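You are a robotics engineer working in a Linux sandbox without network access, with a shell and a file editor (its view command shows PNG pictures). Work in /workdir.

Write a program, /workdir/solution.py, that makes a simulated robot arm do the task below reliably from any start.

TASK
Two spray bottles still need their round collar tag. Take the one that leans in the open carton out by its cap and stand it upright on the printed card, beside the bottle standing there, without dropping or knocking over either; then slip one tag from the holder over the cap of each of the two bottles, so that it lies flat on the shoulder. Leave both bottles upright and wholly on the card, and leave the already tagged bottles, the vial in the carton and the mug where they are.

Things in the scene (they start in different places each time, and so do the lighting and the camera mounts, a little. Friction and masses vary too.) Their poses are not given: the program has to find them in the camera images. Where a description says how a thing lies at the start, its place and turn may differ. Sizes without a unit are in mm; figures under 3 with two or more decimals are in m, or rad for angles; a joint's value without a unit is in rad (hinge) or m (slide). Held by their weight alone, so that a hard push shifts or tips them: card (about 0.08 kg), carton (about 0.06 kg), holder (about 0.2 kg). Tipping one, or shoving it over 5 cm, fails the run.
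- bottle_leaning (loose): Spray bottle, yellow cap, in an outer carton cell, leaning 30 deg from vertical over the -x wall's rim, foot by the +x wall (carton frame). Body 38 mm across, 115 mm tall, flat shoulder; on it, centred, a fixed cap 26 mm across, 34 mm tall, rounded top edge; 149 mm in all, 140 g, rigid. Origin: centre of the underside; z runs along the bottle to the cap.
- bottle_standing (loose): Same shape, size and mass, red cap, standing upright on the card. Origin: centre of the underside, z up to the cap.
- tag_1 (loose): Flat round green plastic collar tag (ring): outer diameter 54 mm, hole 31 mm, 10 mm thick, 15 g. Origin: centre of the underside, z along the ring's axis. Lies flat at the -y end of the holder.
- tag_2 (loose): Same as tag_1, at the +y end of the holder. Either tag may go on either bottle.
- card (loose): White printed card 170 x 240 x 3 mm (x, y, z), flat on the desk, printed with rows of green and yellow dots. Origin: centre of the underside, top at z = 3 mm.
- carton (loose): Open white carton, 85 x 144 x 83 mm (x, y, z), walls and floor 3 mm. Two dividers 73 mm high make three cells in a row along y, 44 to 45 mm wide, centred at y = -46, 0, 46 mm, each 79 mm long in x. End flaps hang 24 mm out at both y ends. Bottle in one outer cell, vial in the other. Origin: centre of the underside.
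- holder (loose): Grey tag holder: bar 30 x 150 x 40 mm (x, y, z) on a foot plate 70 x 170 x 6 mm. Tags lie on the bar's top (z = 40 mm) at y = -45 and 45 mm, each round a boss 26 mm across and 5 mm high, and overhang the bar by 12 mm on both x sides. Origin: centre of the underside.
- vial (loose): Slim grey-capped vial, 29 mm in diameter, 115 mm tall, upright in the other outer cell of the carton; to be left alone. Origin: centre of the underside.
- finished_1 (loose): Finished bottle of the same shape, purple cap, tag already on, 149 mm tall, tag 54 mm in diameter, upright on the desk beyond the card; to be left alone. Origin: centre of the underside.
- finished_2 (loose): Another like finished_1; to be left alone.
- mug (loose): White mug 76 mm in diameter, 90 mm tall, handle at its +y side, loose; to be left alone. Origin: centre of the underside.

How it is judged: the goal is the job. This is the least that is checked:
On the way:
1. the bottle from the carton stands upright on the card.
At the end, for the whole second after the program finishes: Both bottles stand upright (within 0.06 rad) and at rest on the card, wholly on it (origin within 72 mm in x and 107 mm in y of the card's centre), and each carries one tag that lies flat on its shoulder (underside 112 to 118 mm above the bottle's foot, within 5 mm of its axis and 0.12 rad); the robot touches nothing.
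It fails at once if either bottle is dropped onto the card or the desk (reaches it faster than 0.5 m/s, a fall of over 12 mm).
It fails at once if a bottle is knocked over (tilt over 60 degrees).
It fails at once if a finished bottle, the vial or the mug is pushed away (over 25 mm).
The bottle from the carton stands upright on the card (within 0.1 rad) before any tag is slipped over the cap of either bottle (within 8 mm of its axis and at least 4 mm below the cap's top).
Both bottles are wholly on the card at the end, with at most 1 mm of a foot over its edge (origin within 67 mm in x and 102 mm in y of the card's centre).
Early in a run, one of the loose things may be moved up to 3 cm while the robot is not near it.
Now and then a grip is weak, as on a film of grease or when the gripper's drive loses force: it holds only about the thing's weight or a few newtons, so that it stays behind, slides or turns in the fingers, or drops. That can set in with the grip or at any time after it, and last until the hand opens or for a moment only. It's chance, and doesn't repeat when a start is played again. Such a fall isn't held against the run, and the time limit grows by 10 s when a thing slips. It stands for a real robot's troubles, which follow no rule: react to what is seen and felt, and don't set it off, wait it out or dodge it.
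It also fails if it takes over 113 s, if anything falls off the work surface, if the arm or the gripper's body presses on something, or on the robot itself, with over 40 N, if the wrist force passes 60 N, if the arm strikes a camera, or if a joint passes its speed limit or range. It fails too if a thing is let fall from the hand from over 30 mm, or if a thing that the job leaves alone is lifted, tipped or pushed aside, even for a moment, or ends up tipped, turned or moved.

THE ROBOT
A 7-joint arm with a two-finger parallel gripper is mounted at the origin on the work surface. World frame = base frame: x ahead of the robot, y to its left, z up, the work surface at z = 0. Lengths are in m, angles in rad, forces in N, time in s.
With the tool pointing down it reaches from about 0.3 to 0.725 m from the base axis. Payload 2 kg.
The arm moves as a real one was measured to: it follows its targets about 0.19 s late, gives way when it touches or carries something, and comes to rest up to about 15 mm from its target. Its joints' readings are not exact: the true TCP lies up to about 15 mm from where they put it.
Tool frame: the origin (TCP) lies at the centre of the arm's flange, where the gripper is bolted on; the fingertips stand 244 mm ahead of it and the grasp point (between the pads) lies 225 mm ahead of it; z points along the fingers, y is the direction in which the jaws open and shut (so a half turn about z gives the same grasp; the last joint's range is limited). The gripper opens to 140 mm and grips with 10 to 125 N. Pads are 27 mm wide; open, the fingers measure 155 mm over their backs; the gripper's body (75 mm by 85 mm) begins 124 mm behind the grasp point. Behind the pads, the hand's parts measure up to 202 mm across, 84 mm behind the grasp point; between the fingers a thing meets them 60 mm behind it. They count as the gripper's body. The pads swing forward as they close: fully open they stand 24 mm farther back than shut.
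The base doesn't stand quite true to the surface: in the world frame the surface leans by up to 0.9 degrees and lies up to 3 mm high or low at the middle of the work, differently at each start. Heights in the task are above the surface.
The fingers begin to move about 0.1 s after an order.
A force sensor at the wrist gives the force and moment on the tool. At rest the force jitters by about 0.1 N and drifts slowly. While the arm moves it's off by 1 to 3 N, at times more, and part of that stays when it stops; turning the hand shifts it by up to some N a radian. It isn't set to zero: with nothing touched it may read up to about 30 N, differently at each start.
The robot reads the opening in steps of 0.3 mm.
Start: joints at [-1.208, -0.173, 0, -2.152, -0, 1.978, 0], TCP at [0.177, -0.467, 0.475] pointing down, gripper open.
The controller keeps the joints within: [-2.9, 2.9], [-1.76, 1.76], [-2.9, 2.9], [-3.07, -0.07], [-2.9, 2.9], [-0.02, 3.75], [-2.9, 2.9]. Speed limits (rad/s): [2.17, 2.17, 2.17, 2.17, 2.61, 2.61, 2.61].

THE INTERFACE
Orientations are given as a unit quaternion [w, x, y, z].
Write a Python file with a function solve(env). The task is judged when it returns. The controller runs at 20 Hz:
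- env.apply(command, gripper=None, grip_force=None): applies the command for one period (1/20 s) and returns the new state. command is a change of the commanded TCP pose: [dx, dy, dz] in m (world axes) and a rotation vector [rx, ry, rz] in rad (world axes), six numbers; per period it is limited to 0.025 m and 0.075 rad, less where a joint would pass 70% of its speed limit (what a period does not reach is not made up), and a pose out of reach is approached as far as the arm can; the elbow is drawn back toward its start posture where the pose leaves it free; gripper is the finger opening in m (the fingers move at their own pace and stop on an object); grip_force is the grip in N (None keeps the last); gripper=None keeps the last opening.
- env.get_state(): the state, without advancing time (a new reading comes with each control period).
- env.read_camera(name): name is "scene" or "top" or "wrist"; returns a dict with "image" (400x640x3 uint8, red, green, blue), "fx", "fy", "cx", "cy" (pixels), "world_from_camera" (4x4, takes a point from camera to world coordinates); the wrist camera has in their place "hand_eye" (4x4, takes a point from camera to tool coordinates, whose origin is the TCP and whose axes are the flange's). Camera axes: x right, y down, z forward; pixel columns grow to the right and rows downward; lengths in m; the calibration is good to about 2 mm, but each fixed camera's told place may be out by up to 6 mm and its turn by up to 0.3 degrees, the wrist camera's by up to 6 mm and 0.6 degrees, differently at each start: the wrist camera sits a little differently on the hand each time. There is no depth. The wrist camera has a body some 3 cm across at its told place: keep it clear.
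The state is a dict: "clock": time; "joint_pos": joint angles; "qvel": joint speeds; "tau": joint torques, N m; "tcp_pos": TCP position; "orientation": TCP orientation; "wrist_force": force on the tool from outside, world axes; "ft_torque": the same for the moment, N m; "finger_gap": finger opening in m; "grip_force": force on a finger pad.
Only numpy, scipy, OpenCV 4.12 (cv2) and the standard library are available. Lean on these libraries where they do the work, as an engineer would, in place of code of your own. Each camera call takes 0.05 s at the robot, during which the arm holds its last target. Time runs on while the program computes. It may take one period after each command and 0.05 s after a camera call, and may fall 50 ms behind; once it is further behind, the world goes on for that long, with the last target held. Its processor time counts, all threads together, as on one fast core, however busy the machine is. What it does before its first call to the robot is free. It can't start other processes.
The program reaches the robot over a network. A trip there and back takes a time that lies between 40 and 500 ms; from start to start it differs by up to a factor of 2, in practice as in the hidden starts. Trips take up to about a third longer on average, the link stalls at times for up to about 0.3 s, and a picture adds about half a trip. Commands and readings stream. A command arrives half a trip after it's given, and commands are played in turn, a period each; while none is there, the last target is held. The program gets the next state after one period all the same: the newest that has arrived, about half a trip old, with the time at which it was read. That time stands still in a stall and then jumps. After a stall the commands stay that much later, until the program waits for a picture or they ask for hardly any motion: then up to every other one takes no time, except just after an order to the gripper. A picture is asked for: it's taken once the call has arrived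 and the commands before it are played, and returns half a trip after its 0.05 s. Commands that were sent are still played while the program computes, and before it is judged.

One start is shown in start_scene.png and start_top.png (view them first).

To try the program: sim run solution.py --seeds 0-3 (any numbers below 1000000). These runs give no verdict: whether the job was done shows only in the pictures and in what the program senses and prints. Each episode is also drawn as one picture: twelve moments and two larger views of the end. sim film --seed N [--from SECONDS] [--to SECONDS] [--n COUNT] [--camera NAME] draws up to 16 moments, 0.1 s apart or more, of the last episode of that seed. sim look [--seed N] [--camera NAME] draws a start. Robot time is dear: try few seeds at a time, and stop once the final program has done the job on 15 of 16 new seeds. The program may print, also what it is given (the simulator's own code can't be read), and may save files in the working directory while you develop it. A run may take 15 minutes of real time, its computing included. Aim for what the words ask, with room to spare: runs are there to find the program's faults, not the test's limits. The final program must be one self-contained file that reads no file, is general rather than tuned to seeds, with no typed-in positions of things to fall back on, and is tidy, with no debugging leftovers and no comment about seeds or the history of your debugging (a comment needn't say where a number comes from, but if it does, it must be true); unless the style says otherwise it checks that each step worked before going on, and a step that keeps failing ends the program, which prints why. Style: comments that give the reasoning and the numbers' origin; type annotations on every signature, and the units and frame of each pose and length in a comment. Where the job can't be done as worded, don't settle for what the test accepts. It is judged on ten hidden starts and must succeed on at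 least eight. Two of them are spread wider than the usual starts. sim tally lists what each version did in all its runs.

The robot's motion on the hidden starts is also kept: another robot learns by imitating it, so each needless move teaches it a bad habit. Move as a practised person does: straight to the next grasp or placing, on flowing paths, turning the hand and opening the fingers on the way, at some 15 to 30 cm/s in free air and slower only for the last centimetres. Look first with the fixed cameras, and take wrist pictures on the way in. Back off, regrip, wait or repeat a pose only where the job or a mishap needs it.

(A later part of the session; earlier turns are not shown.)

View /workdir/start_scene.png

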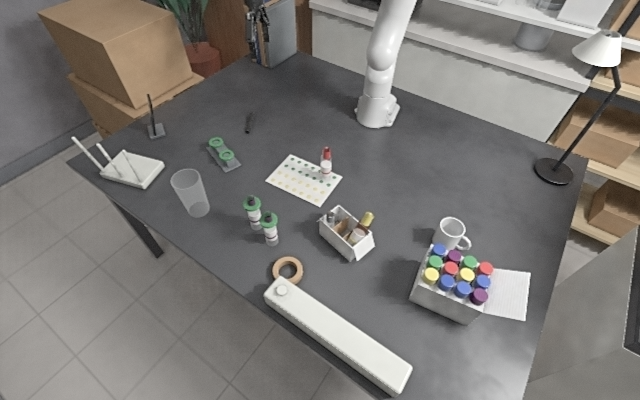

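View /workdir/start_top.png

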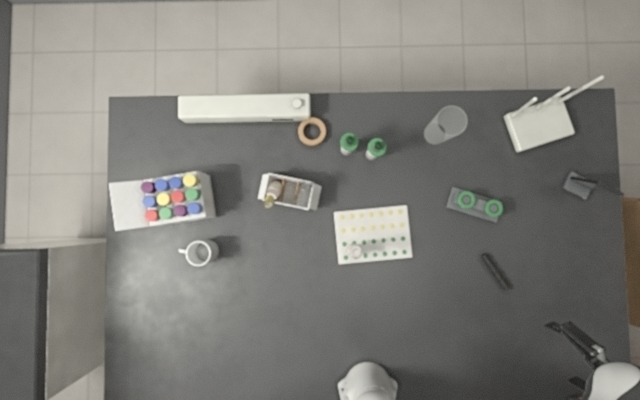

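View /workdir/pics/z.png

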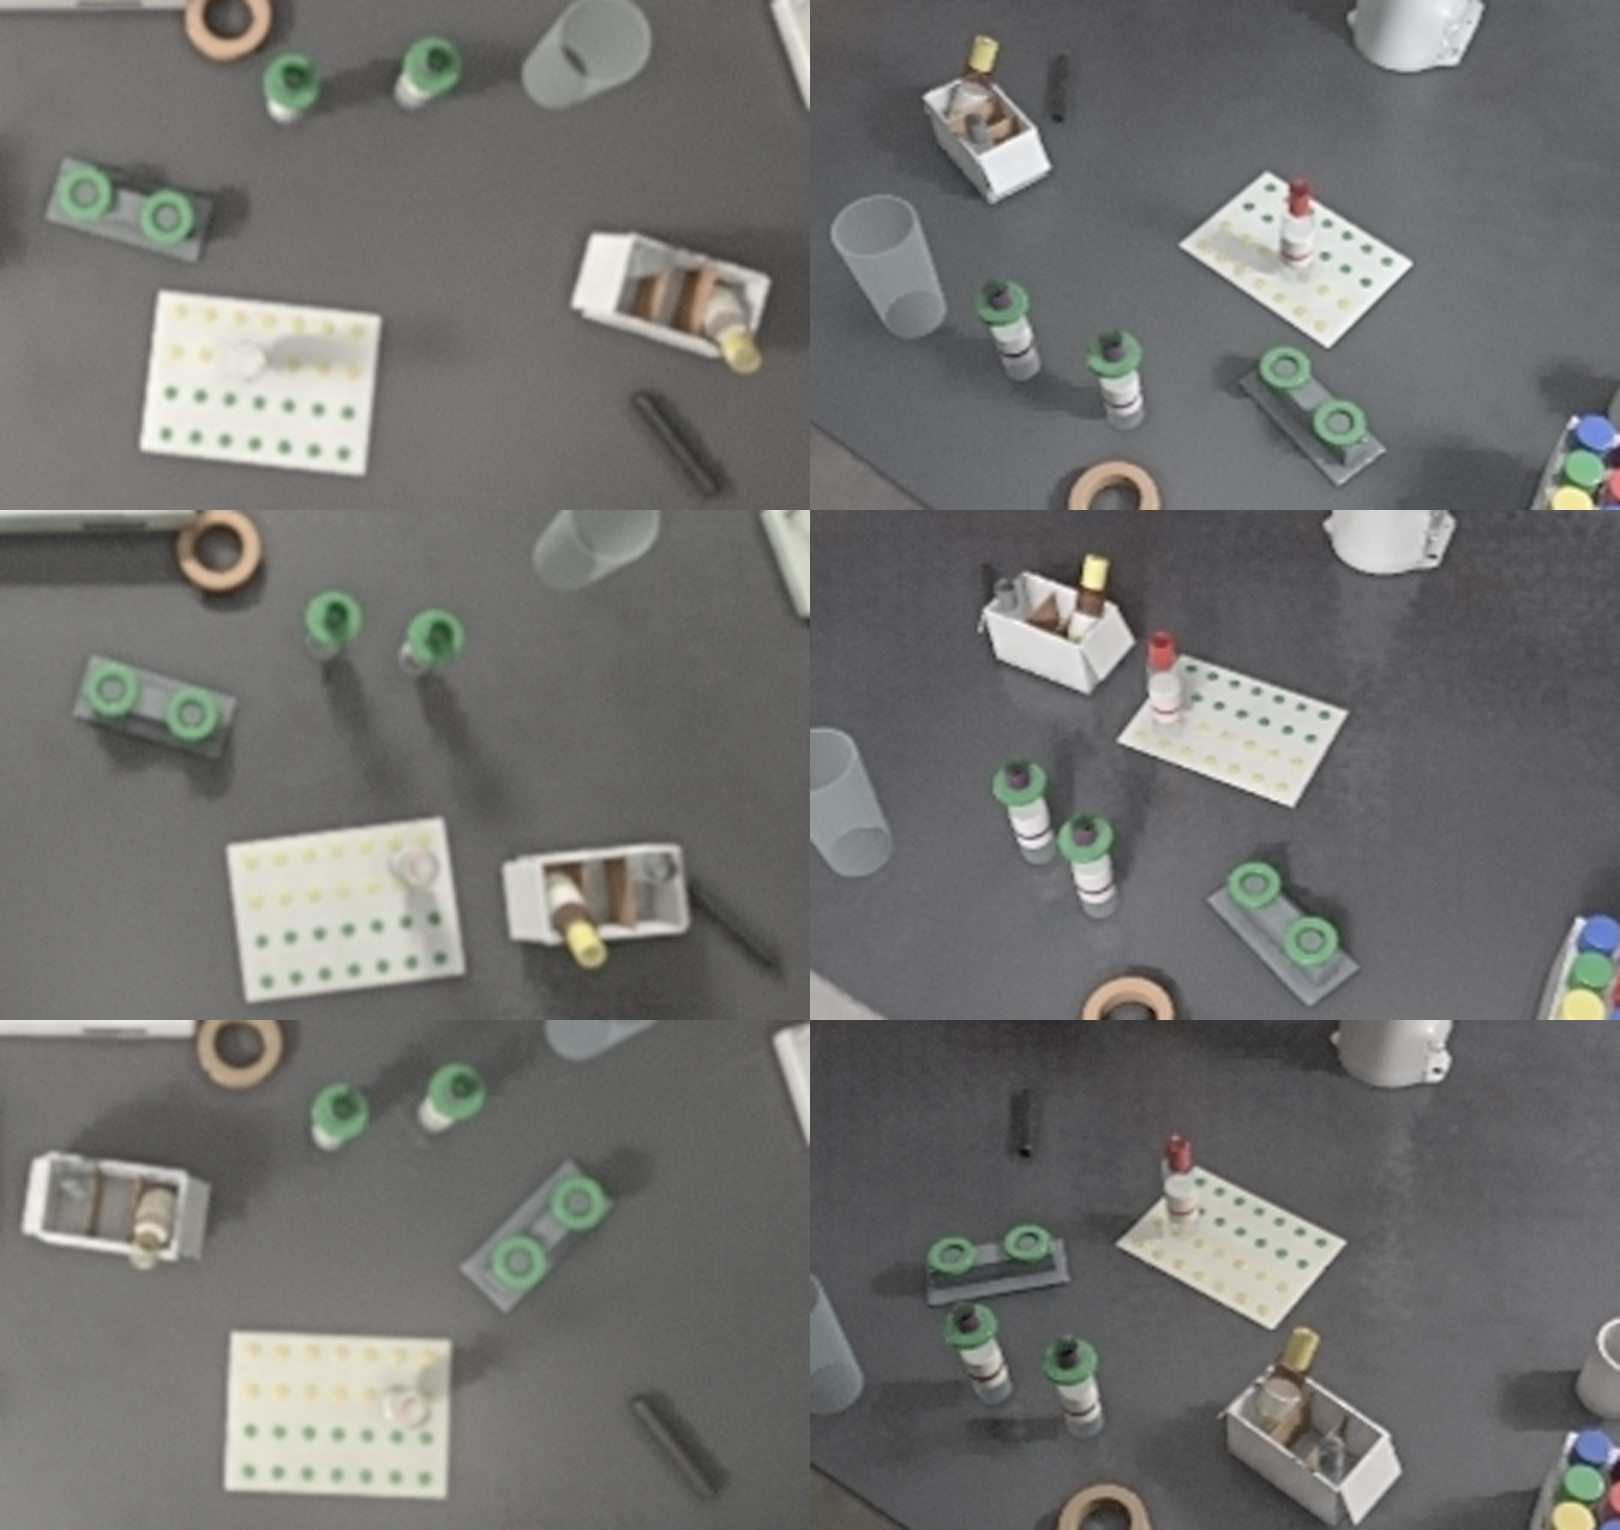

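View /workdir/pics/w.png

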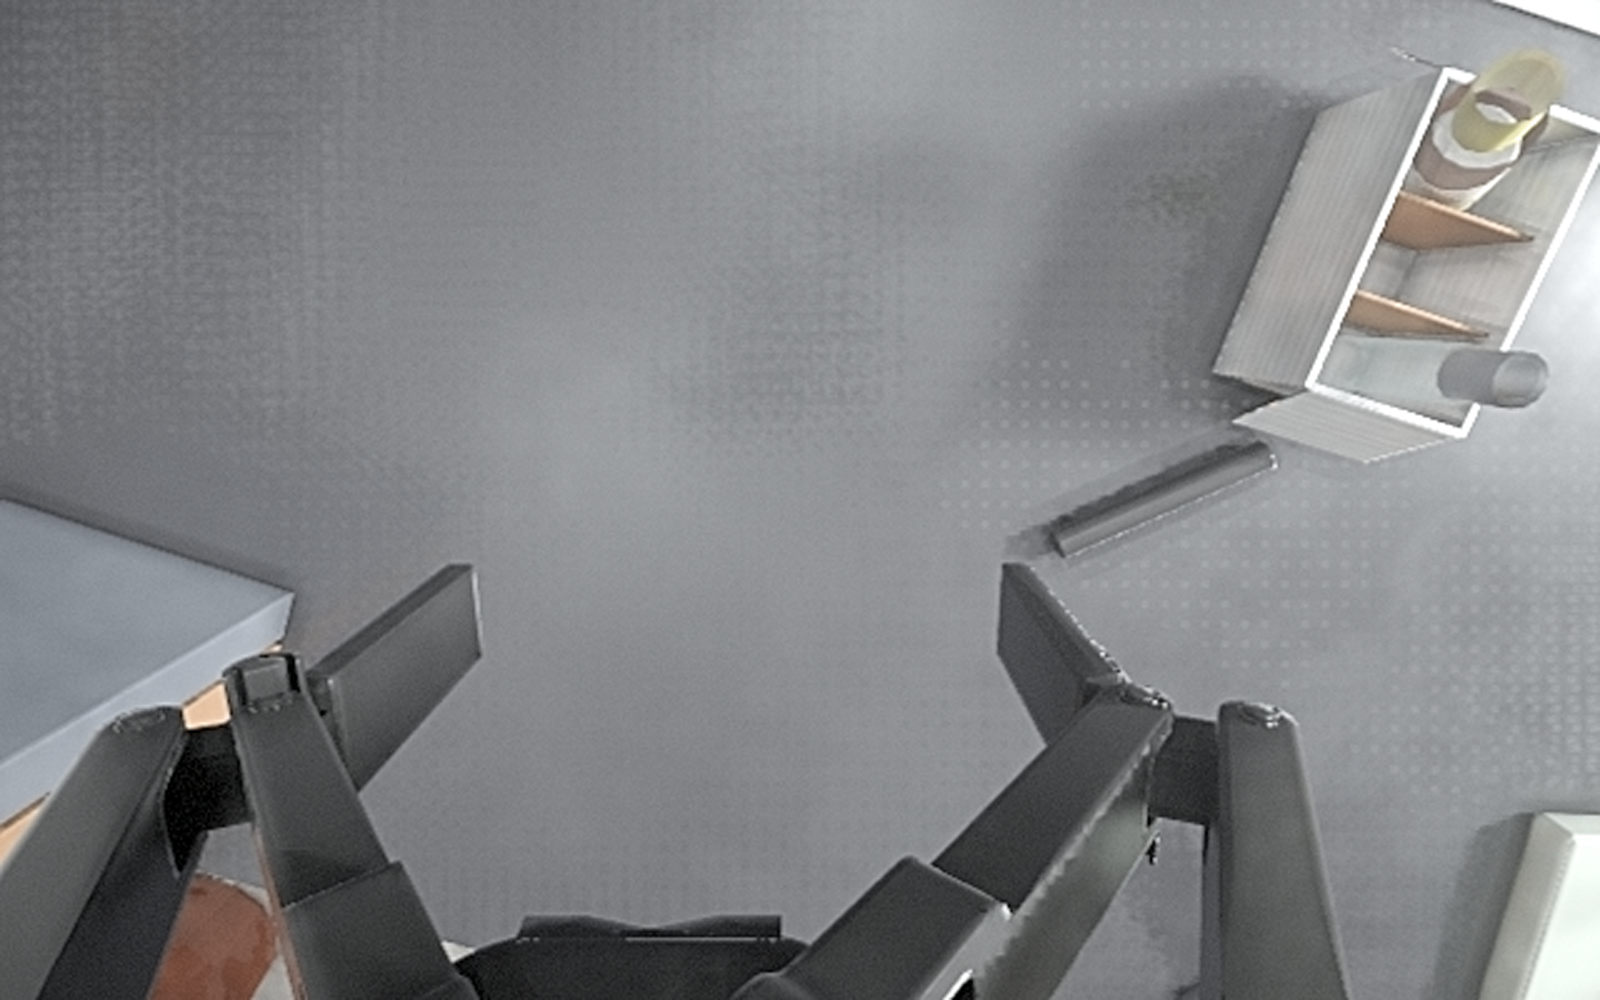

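```bash
cd /workdir; cat > c.py <<'E'
import pickle,glob,cv2,numpy as np
fs=sorted(glob.glob('data/g_*.pkl'))
D=[pickle.load(open(f,'rb')) for f in fs]
def rect(c,z,res=0.002):
    xs=np.arange(0.85,0.25,-res); ys=np.arange(0.55,-0.55,-res)
    X,Y=np.meshgrid(xs,ys,indexing='ij'); P=np.stack([X,Y,np.full_like(X,z)],-1)
    T=c['world_from_camera']; q=(P-T[:3,3])@T[:3,:3]
    return cv2.remap(c['image'],(q[...,0]/q[...,2]*c['fx']+c['cx']).astype('f4'),(q[...,1]/q[...,2]*c['fy']+c['cy']).astype('f4'),cv2.INTER_CUBIC)
def chroma(im):
    f=im.astype('f4')+8
    g=np.median((f/f.mean(2,keepdims=True)).reshape(-1,3),0)
    f=f/g; r,g,b=cv2.split(f); m=f.max(2)
    return np.stack([(r-np.maximum(g,b))/m,(g-np.maximum(r,b))/m,(np.minimum(r,g)-b)/m],-1)
rows=[]
for i in (0,5,7,9,14):
    a=rect(D[i]['top'],0.05); b=rect(D[i]['scene'],0.13)
    rows.append(np.hstack([a[:,:,::-1],(chroma(a)*600).clip(0,255).astype('u1')[:,:,::-1],(chroma(b)*600).clip(0,255).astype('u1')[:,:,::-1]]))
cv2.imwrite('pics/z.png',np.vstack(rows))
E
python3 c.py
```

View /workdir/pics/z.png

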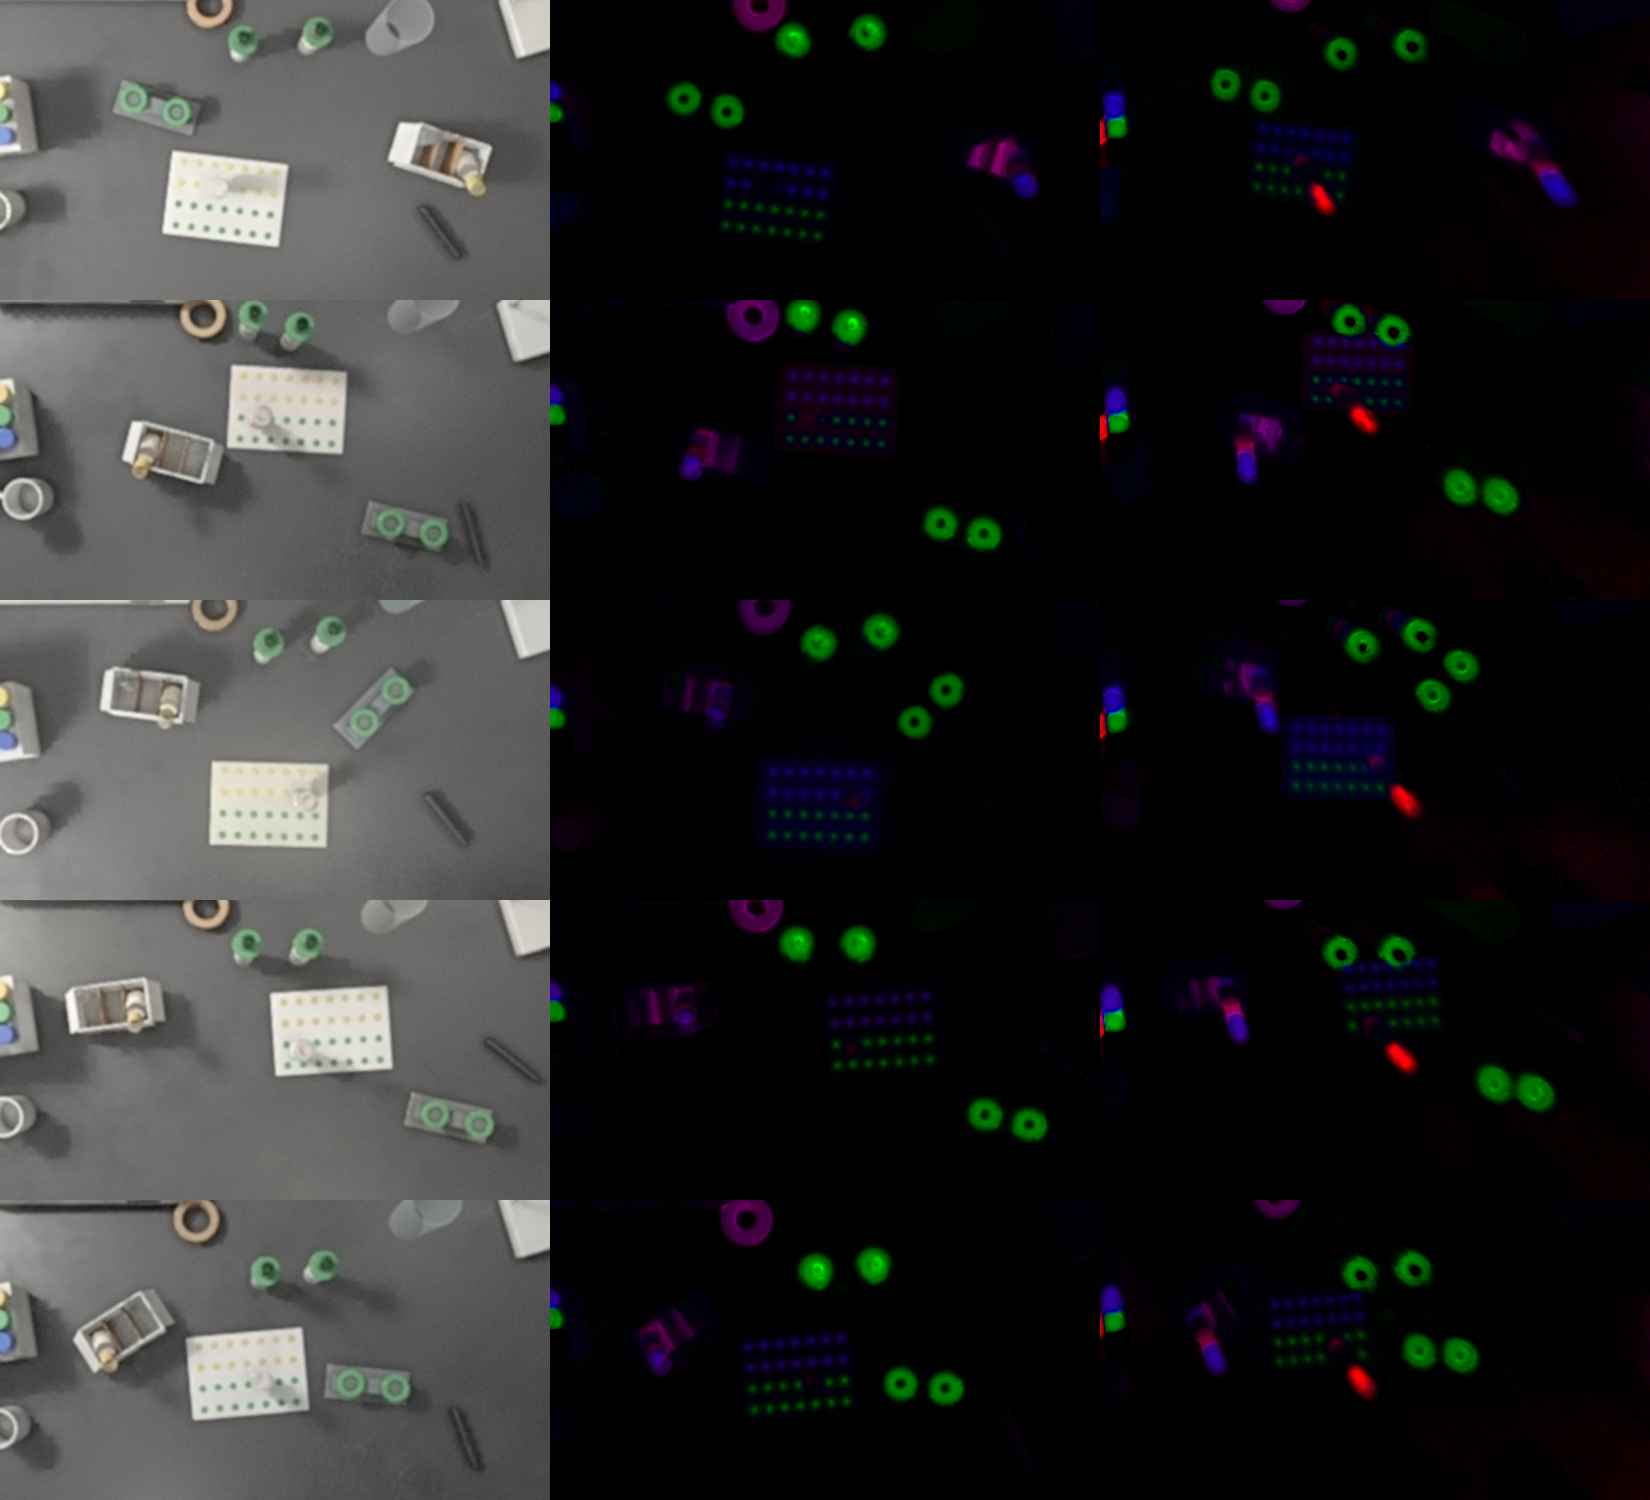

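```bash
cd /workdir; cat > coarse.py <<'E'
import numpy as np, cv2
from scipy.spatial.transform import Rotation as Rot
class View:
    def __init__(s,c,T=None):
        s.image=c['image']; s.f=np.array([c['fx'],c['fy']]); s.c=np.array([c['cx'],c['cy']])
        s.T=c['world_from_camera'] if T is None else T
        f=s.image.astype('f4')+8
        sm=f[::8,::8].reshape(-1,3); f=f/np.median(sm/sm.mean(1,keepdims=True),0).astype('f4')
        r,g,b=cv2.split(f); m=np.maximum(np.maximum(r,g),b)
        s.red=(r-np.maximum(g,b))/m; s.green=(g-np.maximum(r,b))/m; s.yellow=(np.minimum(r,g)-b-np.abs(r-g))/m; s.gray=(r+g+b)/3
    def project(s,P):
        q=(P-s.T[:3,3])@s.T[:3,:3]; return q[...,:2]/q[...,2:]*s.f+s.c
    def at(s,uv,z):
        d=s.T[:3,:3]@np.r_[(uv-s.c)/s.f,1]; return s.T[:3,3]+d*(z-s.T[2,3])/d[2]
def blobs(m,th,lo,hi):
    n,l,st,ce=cv2.connectedComponentsWithStats((m>th).astype('u1'))
    return [(ce[i],st[i,4]) for i in range(1,n) if lo<=st[i,4]<=hi]
def rz(a): return Rot.from_euler('z',a).as_matrix()
def samp(im,uv):
    sh=uv.shape[:-1]; uv=uv.astype('f4').reshape(-1,sh[-1],2)
    return cv2.remap(im,uv,None,cv2.INTER_LINEAR).reshape(sh)
def coarse(top,sc):
    o={}
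    ok=lambda p:0.25<p[0]<0.8 and abs(p[1]-0.02)<0.45
    o['red']=max([(a,tuple(sc.at(c,0.135))) for c,a in blobs(sc.red,0.25,15,400) if ok(sc.at(c,0.135))])
    o['yel']=max([(a,tuple(sc.at(c,0.127))) for c,a in blobs(sc.yellow,0.17,15,400) if ok(sc.at(c,0.127))])
    o['tags']=[top.at(c,0.048) for c,a in blobs(top.green,0.12,120,500) if ok(top.at(c,0.048)) and top.green[int(c[1]+.5),int(c[0]+.5)]<0.15]
    cap=np.array(o['yel'][1]); ridge=cv2.GaussianBlur(top.gray,(0,0),0.6)-cv2.GaussianBlur(top.gray,(0,0),2.5)
    t=np.linspace(-1,1,24); u=np.linspace(-1,1,12)
    rim=np.vstack([np.c_[0*t+k*.041,t*.0705] for k in(-1,1)]+[np.c_[u*.041,0*u+k*.0705] for k in(-1,1)]); rim=np.c_[rim,0*rim[:,0]]
    g=np.arange(-.015,.0151,.003); G=np.array([(a,b,0) for a in g for b in g]); best=[]
    for side in(-1,1):
        for yaw in np.radians(np.arange(-70,71,2)):
            P=(rim+[0.044,side*.046,0])@rz(yaw).T+[cap[0],cap[1],.083]
            sc_=samp(ridge,top.project(P[None]+G[:,None])).mean(1); i=sc_.argmax(); best.append((sc_[i],yaw,side,tuple(G[i])))
    o['carton']=max(best); o['second']=max(b for b in best if abs(b[1]-o['carton'][1])>.2 or b[2]!=o['carton'][2])[0]
    return o
if __name__=='__main__':
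    import pickle,glob
    np.set_printoptions(precision=3,suppress=True)
    for f in sorted(glob.glob('data/g_*.pkl')):
        d=pickle.load(open(f,'rb')); o=coarse(View(d['top']),View(d['scene']))
        c=o['carton']; print(o['red'][0],np.array(o['red'][1][:2]),o['yel'][0],np.array(o['yel'][1][:2]),[t[:2] for t in o['tags']],round(c[0],1),round(o['second'],1),round(np.degrees(c[1])),c[2],np.array(c[3][:2]))
E
python3 coarse.py
```

```text
59 [0.46 0.11] 56 [ 0.473 -0.366] [array([0.654, 0.281]), array([0.629, 0.195])] 27.3 10.2 -18 1 [0.009 0.003]
98 [ 0.48 -0.05] 76 [ 0.4   -0.206] [array([0.662, 0.271]), array([0.634, 0.186])] 35.4 13.6 4 -1 [-0.006  0.006]
68 [ 0.556 -0.086] 17 [ 0.409 -0.356] [array([0.516, 0.21 ]), array([0.507, 0.122])] 27.4 11.2 -22 1 [-0.006 -0.012]
Traceback (most recent call last):
  File "/workdir/coarse.py", line 42, in <module>
    d=pickle.load(open(f,'rb')); o=coarse(View(d['top']),View(d['scene']))
                                   ~~~~~~^^^^^^^^^^^^^^^^^^^^^^^^^^^^^^^^^
  File "/workdir/coarse.py", line 26, in coarse
    o['yel']=max([(a,tuple(sc.at(c,0.127))) for c,a in blobs(sc.yellow,0.17,15,400) if ok(sc.at(c,0.127))])
             ~~~^^^^^^^^^^^^^^^^^^^^^^^^^^^^^^^^^^^^^^^^^^^^^^^^^^^^^^^^^^^^^^^^^^^^^^^^^^^^^^^^^^^^^^^^^^^
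ValueError: max() iterable argument is empty
```

```bash
cd /workdir; sed -i 's/s.yellow=(np.minimum(r,g)-b-np.abs(r-g))\/m/s.yellow=(np.minimum(r,g)-b-0.5*np.abs(r-g))\/m/' coarse.py; cat > c.py <<'E'
import pickle,glob,cv2,numpy as np
from coarse import *
fs=sorted(glob.glob('data/g_*.pkl'))
rows=[]
for f in fs:
    v=View(pickle.load(open(f,'rb'))['scene'])
    m=cv2.GaussianBlur(v.yellow,(0,0),1.5)[90:260,190:400]; y,x=np.unravel_index(m.argmax(),m.shape); y+=90;x+=190
    print(round(m.max(),2),v.image[y,x],v.image[y+11,x-3])
    c=v.image[y-20:y+30,x-25:x+25,::-1]; k=(v.yellow[y-20:y+30,x-25:x+25]*700).clip(0,255).astype('u1')
    rows.append(cv2.resize(np.vstack([c,cv2.merge([k]*3)]),None,fx=4,fy=4,interpolation=cv2.INTER_NEAREST))
cv2.imwrite('pics/z.png',np.vstack([np.hstack(rows[:8]),np.hstack(rows[8:])]))
E
python3 c.py; python3 coarse.py
```

View /workdir/pics/z.png

```text
0.24 [199 190 131] [162 152 146]
0.23 [239 231 165] [128 104  93]
0.2 [222 202 141] [134 116 106]
0.2 [203 185 130] [165 147 141]
0.19 [219 196 136] [159 138 128]
0.22 [228 207 141] [106  84  75]
0.21 [208 193 133] [162 143 136]
0.25 [138 126  79] [98 81 71]
0.25 [186 178 118] [109  84  73]
0.2 [236 210 147] [135 107  95]
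0.26 [220 216 150] [99 80 72]
0.28 [235 227 155] [117  83  69]
0.24 [228 218 149] [134 113 103]
0.22 [218 204 142] [114  98  91]
0.19 [236 215 153] [130 108  98]
0.26 [236 226 155] [102  86  79]
59 [0.46 0.11] 68 [ 0.476 -0.366] [array([0.654, 0.281]), array([0.629, 0.195])] 27.7 10.2 -18 1 [0.006 0.003]
98 [ 0.48 -0.05] 93 [ 0.402 -0.207] [array([0.662, 0.271]), array([0.634, 0.186])] 35.7 13.9 4 -1 [-0.009  0.006]
68 [ 0.556 -0.086] 41 [ 0.411 -0.355] [array([0.516, 0.21 ]), array([0.507, 0.122])] 27.6 11.3 -20 1 [-0.006 -0.015]
44 [0.533 0.055] 34 [ 0.478 -0.235] [array([0.553, 0.376]), array([0.556, 0.286])] 25.3 8.1 -24 1 [-0.     0.012]
60 [0.502 0.107] 32 [ 0.599 -0.175] [array([0.665, 0.153]), array([0.653, 0.241])] 24.0 9.8 -2 -1 [-0.006 -0.006]
71 [0.618 0.029] 61 [0.516 0.255] [array([ 0.403, -0.231]), array([ 0.382, -0.318])] 31.3 11.4 -16 -1 [-0.     0.006]
68 [0.657 0.025] 57 [ 0.466 -0.326] [array([0.5  , 0.323]), array([0.466, 0.405])] 29.0 10.2 -12 1 [-0.    -0.006]
57 [ 0.458 -0.053] 67 [0.616 0.213] [array([ 0.671, -0.244]), array([ 0.607, -0.18 ])] 33.1 12.2 -8 1 [-0.009 -0.   ]
66 [ 0.533 -0.117] 62 [0.476 0.201] [array([ 0.475, -0.286]), array([ 0.478, -0.379])] 32.4 10.6 -8 1 [-0.009 -0.   ]
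78 [ 0.541 -0.046] 54 [0.594 0.273] [array([ 0.421, -0.321]), array([ 0.401, -0.41 ])] 30.3 10.1 6 1 [ 0.003 -0.   ]
61 [ 0.496 -0.091] 96 [ 0.482 -0.303] [array([0.532, 0.265]), array([0.507, 0.179])] 27.9 8.8 12 1 [-0.006 -0.006]
68 [ 0.543 -0.088] 114 [0.407 0.325] [array([ 0.534, -0.274]), array([ 0.509, -0.359])] 37.8 13.6 -2 1 [-0.012 -0.   ]
39 [0.643 0.073] 96 [ 0.584 -0.27 ] [array([0.546, 0.329]), array([0.508, 0.412])] 25.3 9.4 -12 1 [-0.003  0.003]
65 [ 0.471 -0.015] 59 [ 0.531 -0.329] [array([0.544, 0.235]), array([0.538, 0.325])] 27.7 8.6 2 1 [0.003 0.003]
63 [0.498 0.034] 41 [0.533 0.321] [array([ 0.483, -0.152]), array([ 0.473, -0.242])] 29.2 9.8 32 -1 [-0.006 -0.   ]
85 [ 0.562 -0.118] 107 [0.485 0.212] [array([ 0.575, -0.414]), array([ 0.555, -0.326])] 27.5 9.8 -24 1 [-0.006 -0.   ]
```

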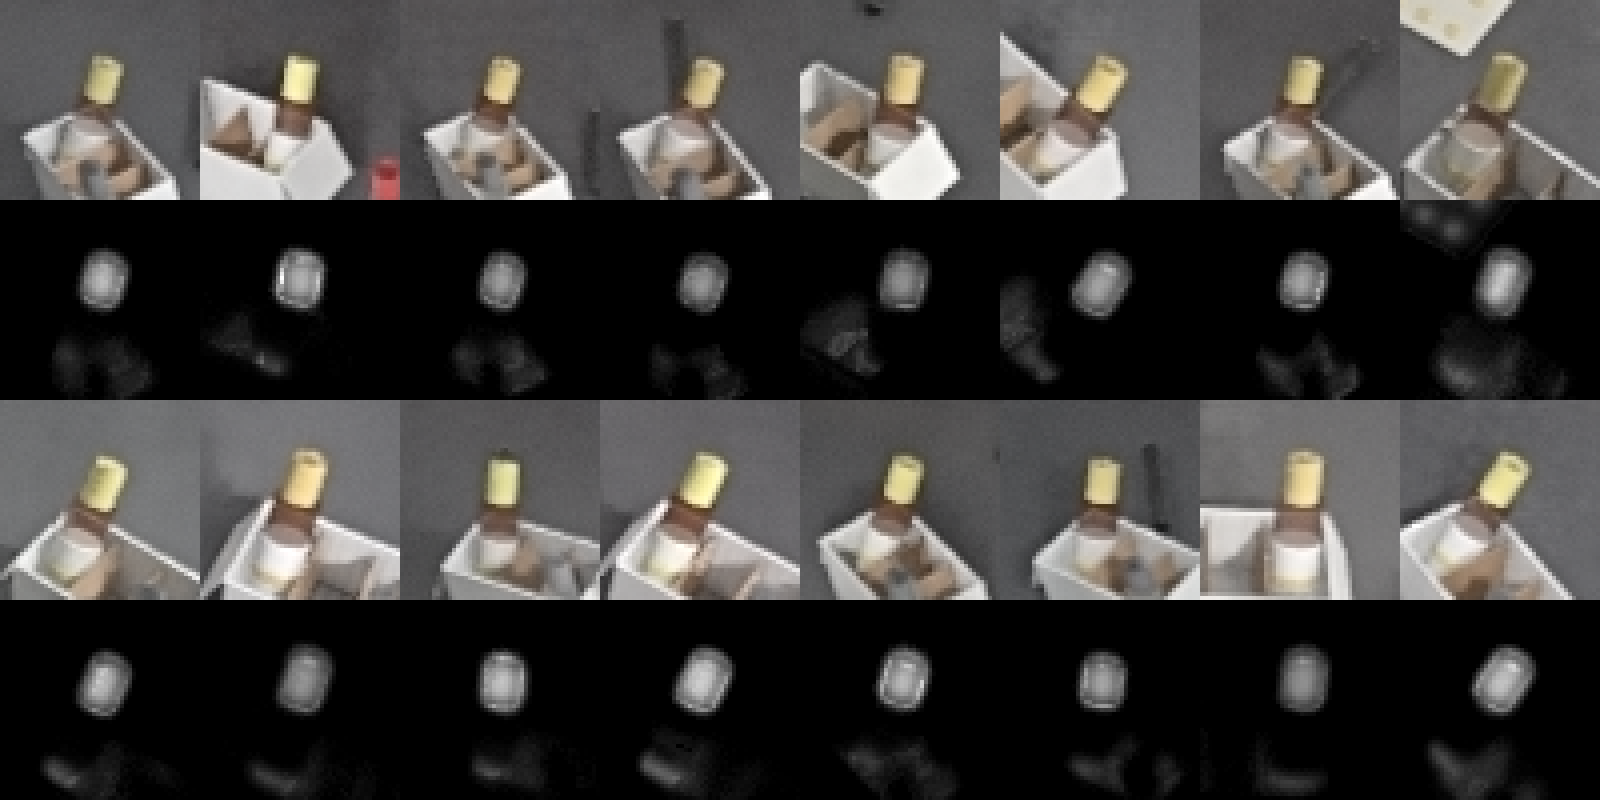

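```bash
cd /workdir; cat > logenv.py <<'E'
import pickle, time
class LogEnv:
    def __init__(s,env): s.e=env; s.log=[]; s.MotionError=env.MotionError
    def apply(s,c,gripper=None,grip_force=None):
        st=s.e.apply(c,gripper=gripper,grip_force=grip_force); s.log.append(('a',list(c),gripper,st)); return st
    def get_state(s): return s.e.get_state()
    def read_camera(s,n):
        b=s.e.get_state(); c=s.e.read_camera(n); s.log.append(('c',n,c,s.e.get_state(),b)); return c
    def note(s,*a): s.log.append(('n',)+a)
    def save(s,p):
        import zlib
        key=zlib.crc32(s.e_first().tobytes())
        f='data/%s_%d.pkl'%(p,time.time()*1000); pickle.dump(s.log,open(f,'wb')); print('LOG',f)
    def e_first(s): return [l for l in s.log if l[0]=='c'][0][2]['image']
E
cat > ex_body.py <<'E'
def solve(env):
    env=LogEnv(env)
    try: run(env)
    finally: env.save('ex')
def R_of(s): return Rot.from_quat(s['orientation'],scalar_first=True)
def run(env):
    s=env.get_state(); st={'p':s['tcp_pos'].copy(),'R':R_of(s)}
    top=View(env.read_camera('top')); sc=View(env.read_camera('scene')); o=coarse(top,sc); env.read_camera('wrist')
    def go(g,R,gap=None,v=0.25,hold=20,force=None):
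        p=g-R.apply([0,0,.225]); p0,R0=st['p'],st['R']; w=(R*R0.inv()).as_rotvec()
        n=int(max(np.linalg.norm(p-p0)/v,np.linalg.norm(w)/0.9)*1.5*20)+6
        for i in range(1,n+1):
            u=i/n; u=u*u*(3-2*u); pn=p0+(p-p0)*u; Rn=Rot.from_rotvec(w*u)*R0
            env.apply(np.r_[pn-st['p'],(Rn*st['R'].inv()).as_rotvec()],gripper=gap,grip_force=force); st['p'],st['R']=pn,Rn
        for i in range(hold): s=env.apply(np.zeros(6))
        if hold: print(np.round((s['tcp_pos']-p)*1000,1),np.round(np.degrees((R_of(s)*R.inv()).as_rotvec()),2),np.round(s['joint_pos'],2))
    down=lambda a:Rot.from_euler('z',a)*Rot.from_euler('x',np.pi)
    cap=np.array(o['yel'][1]); yaw=o['carton'][1]; ax=rz(yaw)@[-.5,0,.866]
    R=Rot.from_euler('z',yaw)*Rot.from_euler('y',-np.pi/6)*down(0)
    for d in (.14,.09,.05):
        go(cap+ax*d,R,.07); env.read_camera('wrist')
    red=np.array(o['red'][1])
    go(cap+ax*.05+[0,0,.08],R,hold=0)
    go(red+[0,0.08,.16],down(0),.026); env.read_camera('wrist')
    go(red+[0,0.08,.06],down(0)); env.read_camera('wrist')
    t=o['tags']; d=t[0]-t[1]; a=np.arctan2(d[1],d[0])%np.pi
    if t[0][1]<0: a-=np.pi
    go(red+[0,0,.13],down(a),.054); env.read_camera('wrist')
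    go(red+[0,0,.07],down(a)); env.read_camera('wrist')
    for dd in ([.002,0,0],[.004,0,0],[.004,.003,0],[0,0,0]):
        go(red+[0,0,.07]+dd,down(a),hold=14); env.read_camera('wrist')
    go(t[0]+[0,0,.17],down(a),.085); env.read_camera('wrist')
    go(t[0]+[0,0,.07],down(a)); env.read_camera('wrist')
    go(t[0]+[0,0,.07],down(a),0.0); env.read_camera('wrist')
E
(sed '/^if __name__/,$d' coarse.py; cat logenv.py ex_body.py) > ex.py; sim run ex.py --seeds 0-1
```

```text
seed 0: ran (35.43 s, 0.05 s of it while the program computed)
  peaks (forces smoothed over 0.04 s; joint_speed as a share of its limit): {'wrist_N': 1.17, 'joint_speed': 0.37}
  printed:
    [ 5.5 -4.2 -0.2] [ 0.62  1.12 -0.21] [-0.74 -0.41 -0.03 -2.59  0.37  2.61 -0.69]
    [-0.7  2.  -1. ] [ 0.36  0.91 -0.12] [-0.64 -0.3  -0.08 -2.61  0.42  2.76 -0.73]
    [-1.   2.4 -0. ] [0.43 0.71 0.03] [-0.56 -0.17 -0.12 -2.58  0.53  2.85 -0.82]
    [-0.9 -2.5 -2.5] [ 1.03 -0.85  0.58] [ 0.04 -0.22  0.32 -2.08  0.09  1.89  0.31]
    [ 2.6 -1.4 -0.1] [0.56 1.19 0.53] [ 0.2  -0.13  0.18 -2.24  0.05  2.1   0.35]
    [ 3.9  1.4 -5.8] [ 0.85 -0.54 -0.82] [ 0.3  -0.25 -0.06 -2.21 -0.    1.97 -1.04]
    [ 1.8  1.  -0.3] [ 0.16  0.97 -0.74] [ 0.28 -0.21 -0.04 -2.3  -0.    2.08 -1.04]
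    [ 0.1  0.4 -0.1] [ 0.09  0.86 -0.72] [ 0.27 -0.21 -0.04 -2.3  -0.    2.08 -1.04]
    [-1.6  0.   0.1] [ 0.03  0.74 -0.69] [ 0.26 -0.21 -0.03 -2.3  -0.    2.08 -1.04]
    [-2.2 -0.4  0.1] [-0.06  0.69 -0.38] [ 0.26 -0.21 -0.02 -2.3  -0.    2.08 -1.04]
    [2.2 0.8 0.1] [-0.07  0.69 -0.6 ] [ 0.26 -0.21 -0.02 -2.3  -0.    2.08 -1.04]
    [-1.5 -3.6 -1. ] [ 1.45 -0.41  0.69] [ 0.36  0.51  0.05 -1.32 -0.    1.85 -0.9 ]
    [ 2.2 -1.8 -1.4] [0.33 0.96 0.54] [ 0.38  0.6   0.03 -1.44 -0.    2.02 -0.9 ]
    [ 2.2 -1.8 -1.5] [0.15 0.88 0.54] [ 0.38  0.6   0.02 -1.44 -0.    2.02 -0.9 ]
    LOG data/ex_1799217762876.pkl
seed 1: ran (36.36 s, 0.06 s of it while the program computed)
  peaks (forces smoothed over 0.04 s; joint_speed as a share of its limit): {'wrist_N': 1.16, 'joint_speed': 0.33}
  printed:
    [ 2.9 -3.4  1.5] [ 0.21  2.01 -0.26] [-0.69 -0.86 -0.13 -2.85  0.36  2.29 -1.05]
    [-0.2  0.9 -0. ] [ 0.07  1.36 -0.12] [-0.61 -0.75 -0.13 -2.91  0.43  2.48 -1.09]
    [-0.6  1.6 -0.7] [ 0.14  1.21 -0.01] [-0.52 -0.62 -0.15 -2.93  0.52  2.64 -1.14]
    [-1.4 -1.4 -2.5] [ 0.66 -1.18  0.6 ] [-0.29 -0.28  0.31 -2.14  0.1   1.89 -0.03]
    [ 2.1 -1.4  0.1] [0.88 0.92 0.55] [-0.12 -0.18  0.17 -2.3   0.05  2.1   0.01]
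    [ 4.1  1.  -5.9] [ 0.64 -0.8  -0.77] [-0.03 -0.22 -0.07 -2.18 -0.    1.97 -1.34]
    [ 2.2  1.  -0.5] [ 0.43  0.88 -0.71] [-0.05 -0.18 -0.05 -2.28 -0.    2.08 -1.34]
    [ 0.4  1.1 -0.3] [ 0.31  0.8  -0.67] [-0.06 -0.18 -0.04 -2.28 -0.    2.08 -1.34]
    [-1.5  1.3 -0.1] [ 0.22  0.71 -0.65] [-0.07 -0.18 -0.03 -2.28 -0.    2.08 -1.34]
    [-1.2  0.9 -0.1] [ 0.13  0.72 -0.34] [-0.07 -0.18 -0.02 -2.28 -0.    2.08 -1.34]
    [ 2.5  0.9 -0.1] [ 0.13  0.72 -0.62] [-0.08 -0.18 -0.02 -2.28 -0.    2.08 -1.34]
    [-1.4 -3.4 -0.8] [ 0.74 -0.72  0.59] [ 0.31  0.53  0.11 -1.29 -0.05  1.84 -0.85]
    [ 2.  -1.6 -1.1] [-0.69  0.51  0.44] [ 0.35  0.61  0.05 -1.41 -0.04  2.01 -0.85]
    [ 2.  -1.4 -1.3] [-0.73  0.5   0.16] [ 0.36  0.61  0.04 -1.41 -0.03  2.01 -0.85]
    LOG data/ex_1799217764059.pkl
seed 0 drawn, picture: /workdir/pics/film_18_0.png
seed 1 drawn, picture: /workdir/pics/film_18_1.png
2 run
```

```bash
cd /workdir; cat > vw.py <<'E'
import pickle,sys,cv2,numpy as np
L=pickle.load(open(sys.argv[1],'rb'))
W=[l[2]['image'][:,:,::-1] for l in L if l[0]=='c' and l[1]=='wrist']
idx=[int(a) for a in sys.argv[2:]] or range(len(W))
ims=[W[i].copy() for i in idx]
for i,im in zip(idx,ims): cv2.putText(im,str(i),(5,20),0,.6,(0,0,255),2)
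while len(ims)%3: ims.append(ims[0]*0)
cv2.imwrite('pics/z.png',np.vstack([np.hstack(ims[i:i+3]) for i in range(0,len(ims),3)]))
E
python3 vw.py data/ex_1799217764059.pkl 1 2 3 4 5 6 7 12 13; cp pics/z.png pics/z2.png;python3 vw.py data/ex_1799217762876.pkl 1 2 3 4 5 6 7 13 14
```

View /workdir/pics/z.png

View /workdir/pics/z2.png

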